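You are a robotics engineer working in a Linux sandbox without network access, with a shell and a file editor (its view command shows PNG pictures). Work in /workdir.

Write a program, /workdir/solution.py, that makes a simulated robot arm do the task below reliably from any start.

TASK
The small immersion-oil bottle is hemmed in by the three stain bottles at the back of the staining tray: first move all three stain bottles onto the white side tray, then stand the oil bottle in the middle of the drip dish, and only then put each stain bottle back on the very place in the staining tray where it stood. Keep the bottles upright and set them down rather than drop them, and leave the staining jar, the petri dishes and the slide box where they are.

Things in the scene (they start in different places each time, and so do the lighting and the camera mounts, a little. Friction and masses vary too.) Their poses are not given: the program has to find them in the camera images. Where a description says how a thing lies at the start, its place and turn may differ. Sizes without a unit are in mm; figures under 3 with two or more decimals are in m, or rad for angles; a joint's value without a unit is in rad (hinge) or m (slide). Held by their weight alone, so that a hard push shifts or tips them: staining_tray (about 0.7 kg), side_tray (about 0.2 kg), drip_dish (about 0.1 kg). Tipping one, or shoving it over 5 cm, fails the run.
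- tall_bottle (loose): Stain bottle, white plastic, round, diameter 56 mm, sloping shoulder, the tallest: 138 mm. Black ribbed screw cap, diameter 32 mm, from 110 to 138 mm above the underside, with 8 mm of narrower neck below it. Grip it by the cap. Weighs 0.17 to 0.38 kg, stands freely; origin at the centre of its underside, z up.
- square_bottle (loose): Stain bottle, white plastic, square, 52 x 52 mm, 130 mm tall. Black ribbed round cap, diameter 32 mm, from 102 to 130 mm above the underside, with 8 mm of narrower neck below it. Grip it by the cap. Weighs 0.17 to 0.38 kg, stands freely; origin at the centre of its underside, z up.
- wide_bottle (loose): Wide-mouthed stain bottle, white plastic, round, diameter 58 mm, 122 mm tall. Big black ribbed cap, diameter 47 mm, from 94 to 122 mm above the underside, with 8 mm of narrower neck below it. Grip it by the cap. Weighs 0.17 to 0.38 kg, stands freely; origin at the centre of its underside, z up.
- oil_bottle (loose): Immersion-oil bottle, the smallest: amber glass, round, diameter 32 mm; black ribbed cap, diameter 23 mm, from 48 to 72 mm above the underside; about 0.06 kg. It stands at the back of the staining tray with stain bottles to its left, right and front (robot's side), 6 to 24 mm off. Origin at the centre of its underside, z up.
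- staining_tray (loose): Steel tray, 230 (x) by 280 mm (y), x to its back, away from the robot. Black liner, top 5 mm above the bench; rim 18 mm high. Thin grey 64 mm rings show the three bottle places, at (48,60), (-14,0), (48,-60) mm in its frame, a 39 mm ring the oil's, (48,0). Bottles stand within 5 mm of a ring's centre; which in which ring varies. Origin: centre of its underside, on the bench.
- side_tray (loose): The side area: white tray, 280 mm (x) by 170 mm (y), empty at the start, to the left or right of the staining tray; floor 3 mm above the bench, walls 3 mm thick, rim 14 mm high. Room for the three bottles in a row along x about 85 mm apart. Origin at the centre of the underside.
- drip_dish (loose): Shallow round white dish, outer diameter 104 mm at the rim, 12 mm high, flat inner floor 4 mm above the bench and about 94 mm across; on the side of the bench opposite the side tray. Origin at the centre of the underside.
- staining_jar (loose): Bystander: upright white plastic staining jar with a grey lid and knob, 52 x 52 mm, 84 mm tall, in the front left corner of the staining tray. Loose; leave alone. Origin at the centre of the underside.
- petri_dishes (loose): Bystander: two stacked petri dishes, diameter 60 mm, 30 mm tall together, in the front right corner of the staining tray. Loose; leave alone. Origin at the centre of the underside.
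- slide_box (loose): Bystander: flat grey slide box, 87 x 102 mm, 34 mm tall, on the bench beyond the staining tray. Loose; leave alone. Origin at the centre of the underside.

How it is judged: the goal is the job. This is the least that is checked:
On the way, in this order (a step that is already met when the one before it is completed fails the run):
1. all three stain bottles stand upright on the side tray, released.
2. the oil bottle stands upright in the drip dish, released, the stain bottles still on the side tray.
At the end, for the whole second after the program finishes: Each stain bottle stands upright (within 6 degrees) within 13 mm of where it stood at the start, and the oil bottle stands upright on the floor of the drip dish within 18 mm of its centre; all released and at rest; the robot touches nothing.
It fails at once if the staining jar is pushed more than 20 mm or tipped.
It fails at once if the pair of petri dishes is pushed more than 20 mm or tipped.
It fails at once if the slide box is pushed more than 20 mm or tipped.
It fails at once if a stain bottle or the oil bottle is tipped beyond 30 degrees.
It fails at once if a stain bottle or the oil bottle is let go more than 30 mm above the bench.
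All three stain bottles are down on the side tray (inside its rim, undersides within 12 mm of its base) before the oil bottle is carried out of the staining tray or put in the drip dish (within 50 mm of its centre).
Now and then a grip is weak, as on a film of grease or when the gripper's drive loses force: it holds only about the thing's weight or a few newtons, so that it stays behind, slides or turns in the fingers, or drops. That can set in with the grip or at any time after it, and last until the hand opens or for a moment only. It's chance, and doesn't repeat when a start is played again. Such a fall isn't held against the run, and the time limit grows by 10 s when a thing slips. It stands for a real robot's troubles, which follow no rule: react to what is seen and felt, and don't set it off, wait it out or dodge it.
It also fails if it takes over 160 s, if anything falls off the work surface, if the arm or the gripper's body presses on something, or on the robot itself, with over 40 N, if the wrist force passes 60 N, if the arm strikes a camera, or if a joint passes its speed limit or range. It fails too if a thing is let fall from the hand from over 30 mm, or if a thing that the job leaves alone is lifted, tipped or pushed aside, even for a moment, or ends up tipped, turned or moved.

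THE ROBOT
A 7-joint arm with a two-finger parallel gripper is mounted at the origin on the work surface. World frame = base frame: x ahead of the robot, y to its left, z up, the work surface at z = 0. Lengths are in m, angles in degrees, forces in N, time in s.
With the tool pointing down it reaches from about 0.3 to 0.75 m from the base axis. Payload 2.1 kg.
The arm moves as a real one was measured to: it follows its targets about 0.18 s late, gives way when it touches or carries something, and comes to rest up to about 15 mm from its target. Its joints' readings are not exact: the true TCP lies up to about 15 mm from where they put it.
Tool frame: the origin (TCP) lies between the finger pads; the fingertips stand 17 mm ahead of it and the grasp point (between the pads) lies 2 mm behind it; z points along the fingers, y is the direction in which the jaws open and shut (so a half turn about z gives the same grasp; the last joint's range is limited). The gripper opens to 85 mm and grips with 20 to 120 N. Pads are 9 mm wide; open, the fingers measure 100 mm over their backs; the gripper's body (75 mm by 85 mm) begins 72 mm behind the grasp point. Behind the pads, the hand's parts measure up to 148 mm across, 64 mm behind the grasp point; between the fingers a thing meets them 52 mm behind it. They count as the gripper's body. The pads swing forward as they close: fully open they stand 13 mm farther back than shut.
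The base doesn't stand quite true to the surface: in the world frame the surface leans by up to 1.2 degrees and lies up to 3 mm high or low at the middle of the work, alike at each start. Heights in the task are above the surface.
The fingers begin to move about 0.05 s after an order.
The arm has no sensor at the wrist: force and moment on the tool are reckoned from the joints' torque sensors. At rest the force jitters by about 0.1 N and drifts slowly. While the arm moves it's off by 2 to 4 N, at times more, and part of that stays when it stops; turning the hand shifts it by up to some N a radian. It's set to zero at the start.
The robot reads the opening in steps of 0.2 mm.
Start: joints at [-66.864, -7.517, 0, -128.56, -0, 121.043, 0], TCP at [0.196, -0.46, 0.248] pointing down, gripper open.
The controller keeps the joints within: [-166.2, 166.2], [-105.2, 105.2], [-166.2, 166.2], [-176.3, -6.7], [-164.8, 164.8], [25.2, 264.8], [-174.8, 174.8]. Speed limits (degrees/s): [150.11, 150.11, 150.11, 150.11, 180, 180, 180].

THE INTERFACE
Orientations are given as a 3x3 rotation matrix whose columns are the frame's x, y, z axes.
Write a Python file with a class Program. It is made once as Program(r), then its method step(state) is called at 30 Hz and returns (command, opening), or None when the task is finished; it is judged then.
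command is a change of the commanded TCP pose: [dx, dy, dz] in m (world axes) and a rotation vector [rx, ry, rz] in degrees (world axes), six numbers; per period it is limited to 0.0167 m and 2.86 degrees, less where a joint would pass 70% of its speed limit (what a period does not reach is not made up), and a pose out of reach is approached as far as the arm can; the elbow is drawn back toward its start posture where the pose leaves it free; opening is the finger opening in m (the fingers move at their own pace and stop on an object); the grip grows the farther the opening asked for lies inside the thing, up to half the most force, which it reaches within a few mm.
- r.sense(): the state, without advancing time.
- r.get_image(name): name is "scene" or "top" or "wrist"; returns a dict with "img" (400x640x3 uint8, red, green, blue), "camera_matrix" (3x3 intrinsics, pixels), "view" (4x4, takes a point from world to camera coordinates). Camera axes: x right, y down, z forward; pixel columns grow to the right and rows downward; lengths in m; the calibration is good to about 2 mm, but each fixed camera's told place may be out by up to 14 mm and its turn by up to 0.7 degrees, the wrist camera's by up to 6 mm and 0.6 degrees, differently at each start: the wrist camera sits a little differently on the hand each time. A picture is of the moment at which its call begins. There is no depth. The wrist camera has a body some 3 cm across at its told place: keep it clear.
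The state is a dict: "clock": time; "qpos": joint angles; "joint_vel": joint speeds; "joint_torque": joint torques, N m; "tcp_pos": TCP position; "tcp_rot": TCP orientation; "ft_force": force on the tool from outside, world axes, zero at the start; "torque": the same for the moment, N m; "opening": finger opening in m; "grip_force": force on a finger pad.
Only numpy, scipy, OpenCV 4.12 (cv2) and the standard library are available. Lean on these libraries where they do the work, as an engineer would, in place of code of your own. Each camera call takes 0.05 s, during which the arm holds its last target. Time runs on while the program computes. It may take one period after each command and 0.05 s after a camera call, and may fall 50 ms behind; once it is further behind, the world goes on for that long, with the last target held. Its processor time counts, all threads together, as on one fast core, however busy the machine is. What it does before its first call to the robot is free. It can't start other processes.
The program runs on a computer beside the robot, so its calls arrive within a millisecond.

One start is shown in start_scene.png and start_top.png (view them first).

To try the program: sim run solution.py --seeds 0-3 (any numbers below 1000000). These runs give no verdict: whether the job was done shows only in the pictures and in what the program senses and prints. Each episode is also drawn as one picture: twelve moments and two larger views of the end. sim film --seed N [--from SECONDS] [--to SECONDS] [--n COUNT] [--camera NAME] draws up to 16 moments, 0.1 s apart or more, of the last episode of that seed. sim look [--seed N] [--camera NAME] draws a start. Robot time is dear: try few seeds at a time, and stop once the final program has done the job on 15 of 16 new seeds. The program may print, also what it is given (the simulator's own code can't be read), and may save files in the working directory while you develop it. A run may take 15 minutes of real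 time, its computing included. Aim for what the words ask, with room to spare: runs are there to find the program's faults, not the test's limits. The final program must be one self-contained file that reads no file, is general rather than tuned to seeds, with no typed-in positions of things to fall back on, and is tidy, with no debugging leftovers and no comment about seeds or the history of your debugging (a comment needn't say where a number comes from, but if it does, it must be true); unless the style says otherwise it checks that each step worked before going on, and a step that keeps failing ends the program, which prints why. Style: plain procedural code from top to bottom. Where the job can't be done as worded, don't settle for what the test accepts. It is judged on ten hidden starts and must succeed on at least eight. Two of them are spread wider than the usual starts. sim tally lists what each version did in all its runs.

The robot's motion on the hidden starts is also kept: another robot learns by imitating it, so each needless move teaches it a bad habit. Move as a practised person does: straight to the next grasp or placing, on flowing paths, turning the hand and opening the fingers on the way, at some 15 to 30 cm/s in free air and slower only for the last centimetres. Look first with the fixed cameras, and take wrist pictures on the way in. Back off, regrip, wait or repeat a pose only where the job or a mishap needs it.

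View /workdir/start_scene.png

View /workdir/start_top.png

```bash
cd /workdir; ls -la; sim --help; sim run --help; sim look --help; sim film --help; nproc; python3 -V
```

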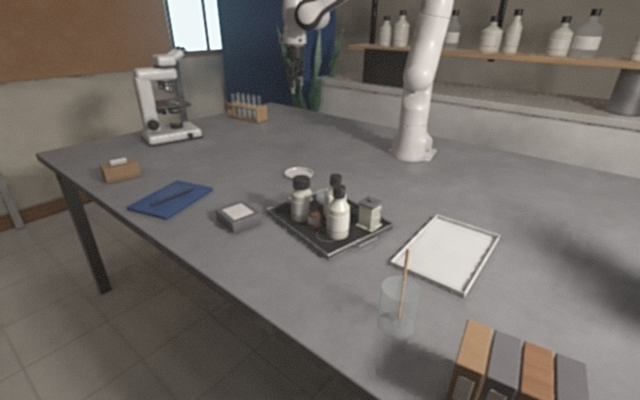

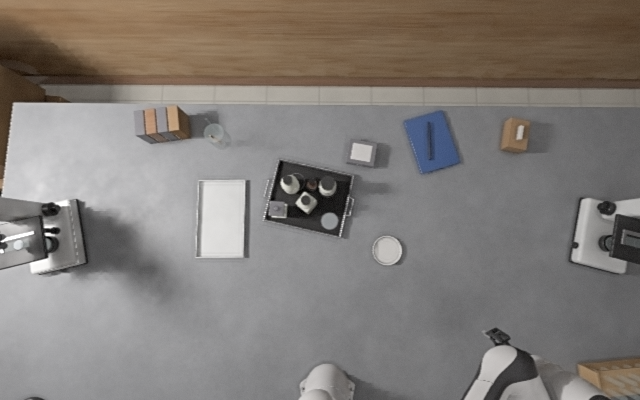

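```text
total 624
drwxr-xr-x  3 agent agent   4096 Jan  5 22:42 .
drwxr-xr-x 23 root  root    4096 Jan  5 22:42 ..
drwxr-xr-x  2 agent agent   4096 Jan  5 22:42 pics
-rw-r--r--  1 agent agent 329300 Jan  1  1970 start_scene.png
-rw-r--r--  1 agent agent 294201 Jan  1  1970 start_top.png
usage: sim [-h] {run,look,film,tally} ...

positional arguments:
  {run,look,film,tally}

options:
  -h, --help            show this help message and exit
usage: sim run [-h] [--seeds SEEDS] [--film] program

positional arguments:
  program

options:
  -h, --help     show this help message and exit
  --seeds SEEDS
  --film
usage: sim look [-h] [--seed SEED] [--camera CAMERA]

options:
  -h, --help       show this help message and exit
  --seed SEED
  --camera CAMERA
usage: sim film [-h] [--seed SEED] [--from START] [--to STOP] [--n N]
                [--camera CAMERA]

options:
  -h, --help       show this help message and exit
  --seed SEED
  --from START
  --to STOP
  --n N
  --camera CAMERA
4
Python 3.13.15
```

```bash
cd /workdir; mkdir -p d; cat > p0.py <<'E'
import numpy as np, pickle, time, os
class Program:
    def __init__(s,r):
        s.r=r
    def step(s,st):
        d={n:s.r.get_image(n) for n in("scene","top","wrist")}
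        d['top2']=s.r.get_image('top')
        d['st']=st
        n=len([f for f in os.listdir('d') if f.startswith('s')])
        pickle.dump(d,open('d/s_%d.pkl'%int(d['top']['img'].sum()),'wb'))
        np.set_printoptions(precision=4,suppress=True)
        print(int(d['top']['img'].sum()))
        print(st)
        for n in("scene","top","wrist"): print(n,d[n]['camera_matrix'],np.linalg.inv(d[n]['view']),sep='\n')
        return None
E
time sim run p0.py --seeds 0; ls d pics; sim look --seed 1 --camera top; sim look --seed 1 --camera wrist; sim look --seed 2; sim tally
```

```text
seed 0: ran (1.5 s)
  peaks (forces smoothed over 0.04 s; joint_speed as a share of its limit): {'wrist_N': 0.07, 'joint_speed': 0.0}
  printed:
    101110334
    {'clock': 0.0, 'qpos': array([ -66.8644,   -7.5928,    0.0011, -128.5214,   -0.    ,  121.0395,
              0.0003]), 'joint_vel': array([-0.0452, -0.0029, -0.0452, -0.0476,  0.0152,  0.0729,  0.0662]), 'joint_torque': array([ -0.0755, -25.9929,  -0.1604,  22.9279,   0.6813,   2.3245,
             0.2047]), 'tcp_pos': array([ 0.1966, -0.4601,  0.2493]), 'tcp_rot': array([[ 0.3929, -0.9196,  0.0008],
           [-0.9196, -0.3929, -0.0018],
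           [ 0.0019,  0.    , -1.    ]]), 'ft_force': array([0., 0., 0.]), 'torque': array([-0.0032, -0.0021, -0.0048]), 'grip_force': 0.0, 'opening': 0.085444}
    scene
    [[346.1326   0.     319.9434]
     [  0.     346.1326 197.2703]
     [  0.       0.       1.    ]]
    [[-0.6267  0.3669 -0.6875  1.3168]
     [ 0.7789  0.3185 -0.5402  0.557 ]
     [ 0.0207 -0.8741 -0.4854  0.5204]
     [ 0.      0.      0.      1.    ]]
    top
    [[328.3589   0.     326.1867]
     [  0.     328.3589 202.4857]
     [  0.       0.       1.    ]]
    [[-0.013  -0.9914  0.1306  0.4981]
     [-0.9999  0.0136  0.0034 -0.0051]
     [-0.0052 -0.1305 -0.9914  1.1707]
     [ 0.      0.      0.      1.    ]]
    wrist
    [[404.8717   0.     319.239 ]
     [  0.     404.8717 195.0274]
     [  0.       0.       1.    ]]
    [[ 0.9193  0.3775  0.1111  0.15  ]
     [ 0.3935 -0.8823 -0.2584 -0.3938]
     [ 0.0005  0.2812 -0.9596  0.4045]
     [ 0.      0.      0.      1.    ]]
1 run
d:
s_101110334.pkl

pics:
picture: /workdir/pics/look_1.png
picture: /workdir/pics/look_2.png
picture: /workdir/pics/look_3.png
version 1, p0.py: 1 runs, on seeds 0; peak wrist force 0 N, highest fall 0 mm, largest shift of a thing to be left alone 0 mm
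The program as it stands hasn't run.

real	0m4.372s
user	0m0.032s
sys	0m0.005s
```

View /workdir/pics/look_1.png

View /workdir/pics/look_2.png

View /workdir/pics/look_3.png

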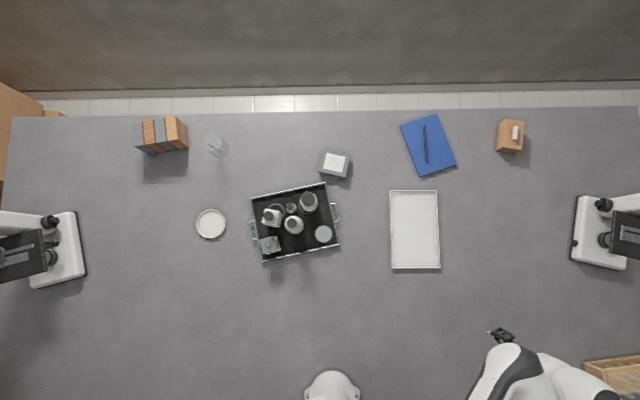

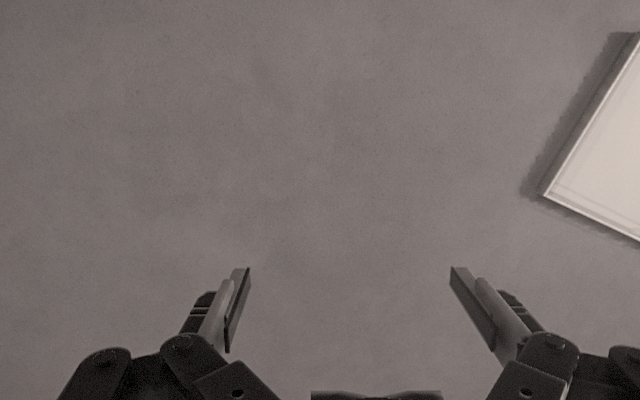

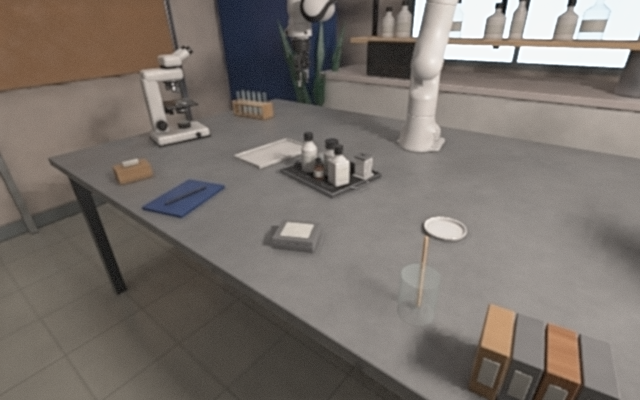

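```bash
cd /workdir; rm d/*; cat > p0.py <<'E'
import numpy as np, pickle
class Program:
    def __init__(s,r):
        s.r=r
    def step(s,st):
        d={n:s.r.get_image(n) for n in("scene","top","wrist")}
        d['st']=st
        k=int(d['top']['img'].sum())
        pickle.dump(d,open('d/k_%d.pkl'%k,'wb'))
        T=np.eye(4);T[:3,:3]=st['tcp_rot'];T[:3,3]=st['tcp_pos']
        C=np.linalg.inv(d['wrist']['view']@T)
        print('KEY',k,np.round(C[:3,3]*1000,1),np.round(C[:3,2],3),np.round(C[:3,0],3),d['wrist']['camera_matrix'][[0,0,1],[0,2,2]].round(1),np.linalg.inv(d['top']['view'])[:3,3].round(3))
        return None
E
sim run p0.py --seeds 0-15 > o.txt; grep KEY o.txt; python3 - <<'E'
import re,os,pickle,cv2,numpy as np
t=open('o.txt').read()
for s,k in re.findall(r'seed (\d+):.*?KEY (\d+)',t,re.S): os.rename(f'd/k_{k}.pkl',f'd/s{s}.pkl')
D=[pickle.load(open(f'd/s{i}.pkl','rb')) for i in range(16)]
ims=[d['top']['img'][90:330,130:530,::-1] for d in D]
cv2.imwrite('a.png',np.vstack([np.hstack(ims[i:i+4]) for i in range(0,16,4)]))
ims=[d['wrist']['img'][200:400,150:550,::-1] for d in D]
cv2.imwrite('b.png',np.vstack([np.hstack(ims[i:i+4]) for i in range(0,16,4)]))
E
```

View /workdir/a.png

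View /workdir/b.png

```text
    KEY 101110334 [ -79.    16.8 -155.3] [ 0.279 -0.001  0.96 ] [-0.001 -1.    -0.   ] [404.9 319.2 195. ] [ 0.498 -0.005  1.171]
    KEY 94942851 [ -79.    16.8 -155.3] [ 0.279 -0.001  0.96 ] [-0.001 -1.    -0.   ] [404.9 319.2 195. ] [0.471 0.008 1.186]
    KEY 86224566 [ -79.    16.8 -155.3] [ 0.279 -0.001  0.96 ] [-0.001 -1.    -0.001] [404.9 319.2 195. ] [0.489 0.021 1.2  ]
    KEY 96615603 [ -79.    16.8 -155.3] [ 0.279 -0.001  0.96 ] [-0.001 -1.    -0.   ] [404.9 319.2 195. ] [0.501 0.005 1.199]
    KEY 93472146 [ -79.    16.8 -155.3] [ 0.279 -0.001  0.96 ] [-0.001 -1.    -0.   ] [404.9 319.2 195. ] [ 0.473 -0.006  1.185]
    KEY 85224632 [ -79.    16.8 -155.3] [ 0.279 -0.001  0.96 ] [-0.001 -1.    -0.   ] [404.9 319.2 195. ] [0.485 0.018 1.175]
    KEY 90296126 [ -79.    16.8 -155.3] [ 0.279 -0.001  0.96 ] [-0.001 -1.    -0.001] [404.9 319.2 195. ] [ 0.508 -0.006  1.183]
    KEY 97360374 [ -79.    16.8 -155.3] [ 0.279 -0.001  0.96 ] [-0.001 -1.    -0.   ] [404.9 319.2 195. ] [ 0.465 -0.005  1.172]
    KEY 86626992 [ -79.    16.7 -155.3] [ 0.279 -0.001  0.96 ] [-0.001 -1.    -0.   ] [404.9 319.2 195. ] [0.507 0.01  1.188]
    KEY 96209121 [ -79.    16.8 -155.3] [ 0.279 -0.001  0.96 ] [-0.001 -1.    -0.001] [404.9 319.2 195. ] [0.49  0.009 1.194]
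    KEY 85946422 [ -79.    16.8 -155.3] [ 0.279 -0.001  0.96 ] [-0.001 -1.    -0.   ] [404.9 319.2 195. ] [ 0.512 -0.009  1.197]
    KEY 95878723 [ -79.    16.7 -155.3] [ 0.279 -0.001  0.96 ] [-0.001 -1.    -0.   ] [404.9 319.2 195. ] [ 0.477 -0.003  1.199]
    KEY 95132942 [ -79.    16.8 -155.3] [ 0.279 -0.001  0.96 ] [-0.001 -1.    -0.   ] [404.9 319.2 195. ] [0.49  0.013 1.179]
    KEY 85120478 [ -79.    16.8 -155.3] [ 0.279 -0.001  0.96 ] [-0.001 -1.    -0.   ] [404.9 319.2 195. ] [0.509 0.006 1.199]
    KEY 80840518 [ -79.    16.8 -155.3] [ 0.279 -0.001  0.96 ] [-0.001 -1.    -0.   ] [404.9 319.2 195. ] [0.505 0.012 1.187]
    KEY 96100534 [ -79.    16.8 -155.3] [ 0.279 -0.001  0.96 ] [-0.001 -1.    -0.   ] [404.9 319.2 195. ] [0.487 0.009 1.197]
```

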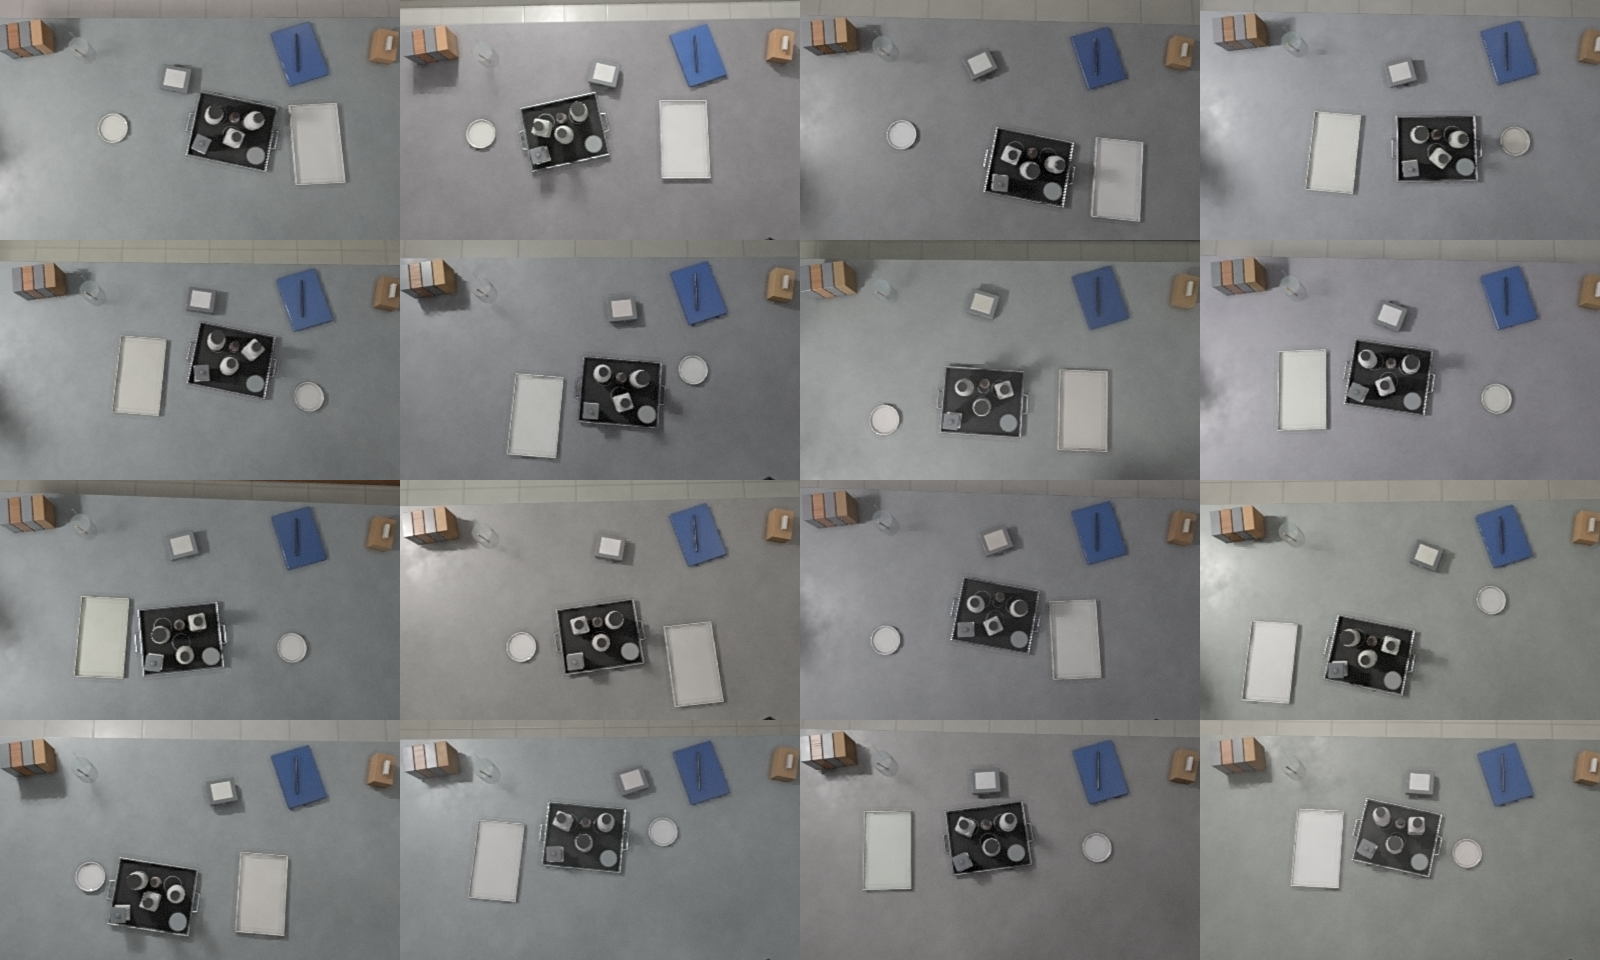

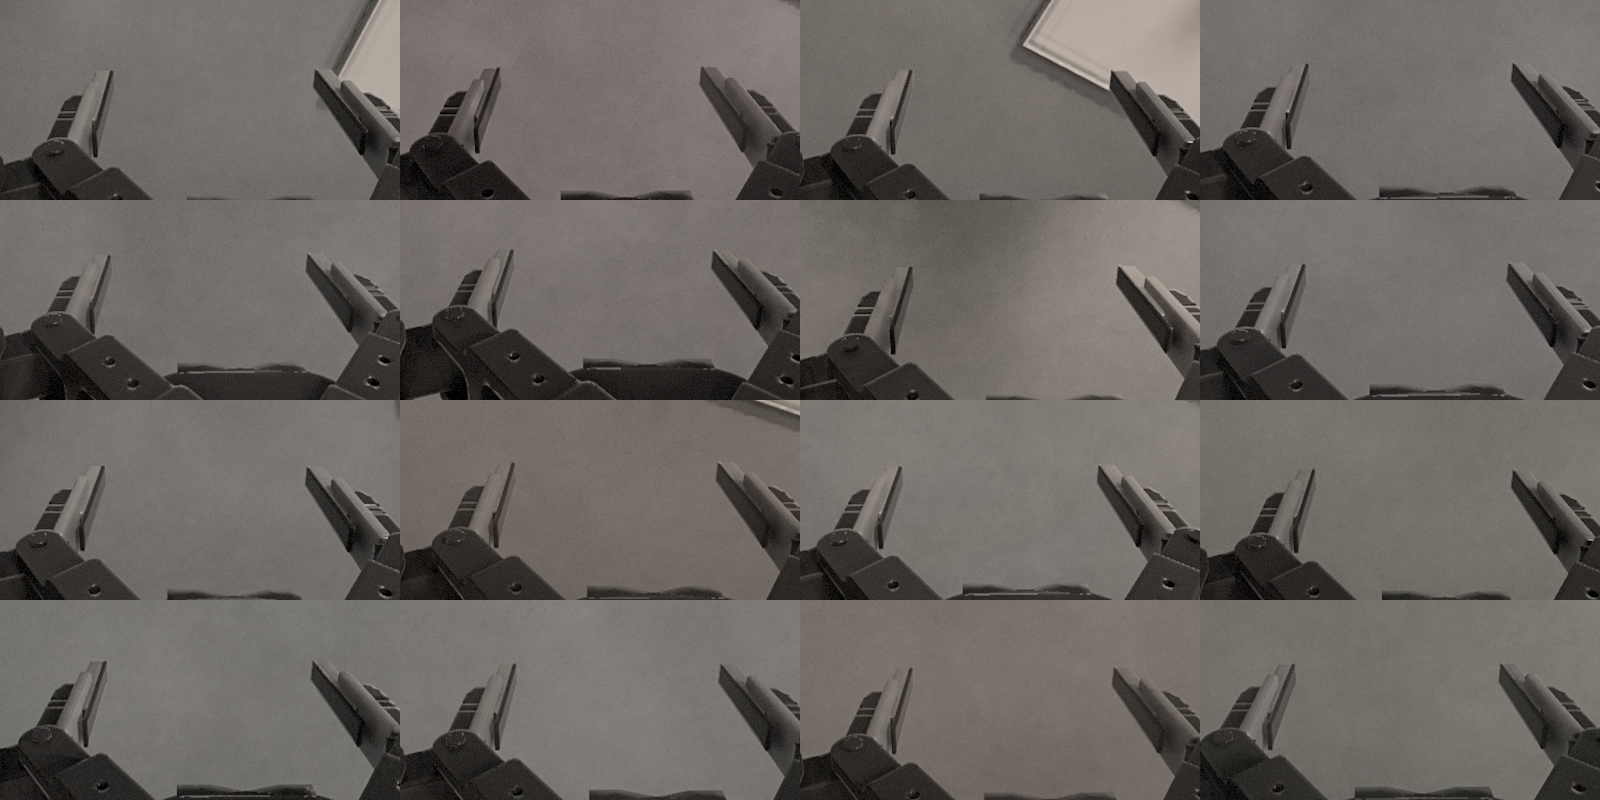

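```bash
cd /workdir; python3 - <<'E'
import pickle,cv2,numpy as np
D=[pickle.load(open(f'd/s{i}.pkl','rb')) for i in range(16)]
ims=[cv2.resize(np.hstack([D[i]['wrist']['img'][240:400,140:290,::-1],D[i]['wrist']['img'][240:400,440:590,::-1]]),None,fx=3,fy=3,interpolation=cv2.INTER_CUBIC) for i in (0,1,5,6)]
cv2.imwrite('b.png',np.clip(np.vstack([np.hstack(ims[i:i+2]) for i in range(0,4,2)])*1.4,0,255))
E
```

View /workdir/b.png

```text
[ WARN:0@0.086] global loadsave.cpp:1063 imwrite_ Unsupported depth image for selected encoder is fallbacked to CV_8U.
```

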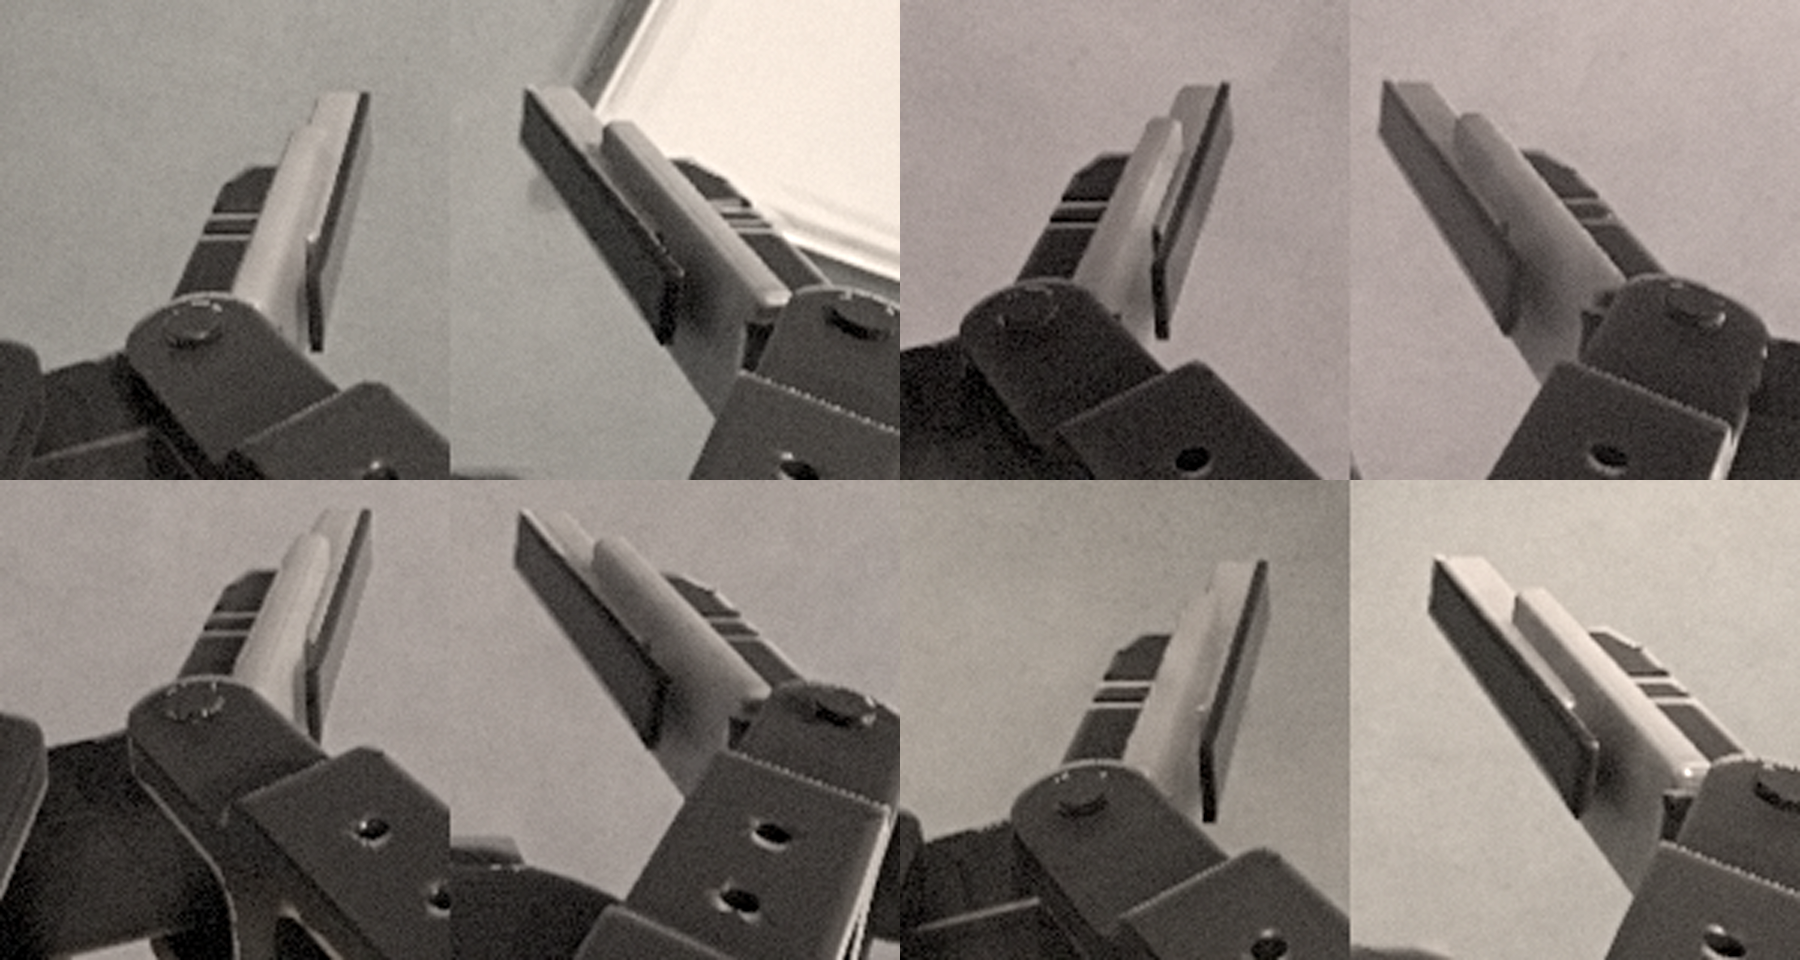

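```bash
cd /workdir; cat > v.py <<'E'
import cv2, numpy as np
cv2.setNumThreads(1)
def project(view, points):
    cam = np.asarray(points) @ view["T"][:3, :3].T + view["T"][:3, 3]
    return (cam / cam[..., 2:]) @ view["K"][:2].T
def brightness(view, pixels):
    px = pixels.astype(np.float32)
    return cv2.remap(view["grey"], px[..., 0], px[..., 1], cv2.INTER_LINEAR, borderMode=cv2.BORDER_REPLICATE)
def mk(shot):
    return dict(grey=np.log(cv2.cvtColor(shot["img"], cv2.COLOR_RGB2GRAY).astype(np.float32) + 20), K=shot["camera_matrix"], T=shot["view"], img=shot["img"])
def turn(yaw):
    c,s=np.cos(yaw),np.sin(yaw); return np.array([[c,-s,0],[s,c,0],[0,0,1]])
CELL=0.004
def survey(view):
    xs, ys = np.arange(0.10, 0.95, CELL), np.arange(-0.70, 0.70, CELL)
    grid = np.stack(np.meshgrid(xs, ys, [0.012], indexing="ij"), -1)[:, :, 0]
    plan = brightness(view, project(view, grid))
    span = np.arange(-52, 53) * CELL
    patch = np.stack(np.meshgrid(span, span, [0], indexing="ij"), -1)[:, :, 0]
    def contrast(dist, image):
        inner, outer = (dist < -0.004) & (dist > -0.022), (dist > 0.0) & (dist < 0.016)
        return cv2.filter2D(image, -1, (inner / inner.sum() - outer / outer.sum()).astype(np.float32))
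    def box(p,size): return (np.abs(p[..., :2]) - np.array(size) / 2).max(-1)
    def best_box(size, image, free):
        best=(-9,)
        for yaw in np.radians(np.arange(-44, 45, 2)):
            s = contrast(box(patch @ turn(yaw), size), image) * free
            at = np.unravel_index(s.argmax(), s.shape)
            if s[at] > best[0]: best = s[at], grid[at]*[1,1,0], yaw
        return best
    bench=np.median(plan)
    tray = best_box((0.226, 0.276), -np.minimum(plan,bench), 1)
    d=box((grid - tray[1]) @ turn(tray[2]), (0.23, 0.28))
    light=np.where(d<0.005,bench,np.maximum(plan,bench-0.1)).astype(np.float32)
    side = best_box((0.28, 0.17), light, d>0.05)
    s = contrast(np.linalg.norm(patch, axis=-1) - 0.052, light)*(d>0.04)*((grid[...,1]-tray[1][1])*(side[1][1]-tray[1][1])<0)
    at = np.unravel_index(s.argmax(), s.shape)
    s2=s*(np.linalg.norm(grid-grid[at],axis=-1)>0.06)
    return tray, side, (s[at], grid[at]*[1,1,0], s2.max(),grid[np.unravel_index(s2.argmax(), s.shape)])
if __name__=="__main__":
    import pickle,time
    np.set_printoptions(precision=3,suppress=True)
    for i in range(16):
        v=mk(pickle.load(open(f'd/s{i}.pkl','rb'))['top']);t=time.time()
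        a,b,c=survey(v)
        print(i,'%.2f'%a[0],a[1][:2],round(np.degrees(a[2])),'| %.2f'%b[0],b[1][:2],round(np.degrees(b[2])),'| %.2f'%c[0],c[1][:2],'%.2f'%c[2],c[3][:2],'%.2f'%(time.time()-t))
E
python3 v.py
```

```text
0 0.77 [ 0.584 -0.124] -12 | 0.22 [ 0.536 -0.42 ] 0 | 0.25 [0.6   0.292] 0.15 [0.788 0.072] 0.32
1 0.70 [0.572 0.14 ] 12 | 0.32 [ 0.54  -0.288] 0 | 0.34 [0.568 0.44 ] 0.11 [0.932 0.616] 0.30
2 0.78 [ 0.464 -0.116] -10 | 0.27 [ 0.424 -0.436] -6 | 0.33 [0.572 0.34 ] 0.19 [0.832 0.064] 0.31
3 0.81 [ 0.504 -0.124] 2 | 0.24 [0.48  0.236] -4 | 0.16 [ 0.532 -0.412] 0.13 [ 0.112 -0.608] 0.30
4 0.81 [ 0.616 -0.104] -12 | 0.19 [0.56 0.22] -4 | 0.25 [ 0.488 -0.38 ] 0.22 [ 0.1   -0.564] 0.30
5 0.69 [ 0.496 -0.076] -6 | 0.31 [0.42 0.22] -6 | 0.34 [ 0.564 -0.34 ] 0.32 [ 0.1 -0.6] 0.30
6 0.48 [0.472 0.044] -2 | 0.19 [ 0.452 -0.316] -2 | 0.23 [0.408 0.384] 0.13 [0.84  0.048] 0.31
7 0.75 [0.556 0.048] -6 | 0.24 [0.504 0.348] 4 | 0.27 [ 0.492 -0.332] 0.24 [ 0.1   -0.588] 0.31
8 0.73 [0.48  0.044] 6 | 0.23 [0.48  0.312] -2 | 0.31 [ 0.456 -0.36 ] 0.16 [0.812 0.04 ] 0.31
9 0.66 [0.504 0.004] 6 | 0.22 [ 0.4   -0.324] 4 | 0.32 [0.472 0.28 ] 0.23 [0.948 0.696] 0.30
10 0.58 [0.54 0.  ] -10 | 0.22 [ 0.464 -0.288] 4 | 0.27 [0.444 0.388] 0.13 [0.808 0.004] 0.30
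11 0.78 [0.412 0.12 ] -12 | 0.24 [0.388 0.468] -4 | 0.25 [ 0.604 -0.324] 0.17 [ 0.112 -0.588] 0.31
12 0.73 [0.42 0.16] -8 | 0.23 [ 0.428 -0.22 ] -4 | 0.29 [0.484 0.38 ] 0.14 [0.948 0.604] 0.30
13 0.54 [0.636 0.064] -6 | 0.23 [0.552 0.376] -6 | 0.26 [ 0.648 -0.224] 0.22 [ 0.1  -0.58] 0.31
14 0.69 [0.604 0.044] 10 | 0.28 [0.548 0.4  ] 4 | 0.29 [ 0.576 -0.352] 0.16 [ 0.116 -0.588] 0.30
15 0.44 [0.62  0.028] -12 | 0.31 [0.572 0.312] -2 | 0.31 [ 0.1   -0.588] 0.27 [ 0.56  -0.228] 0.30
```

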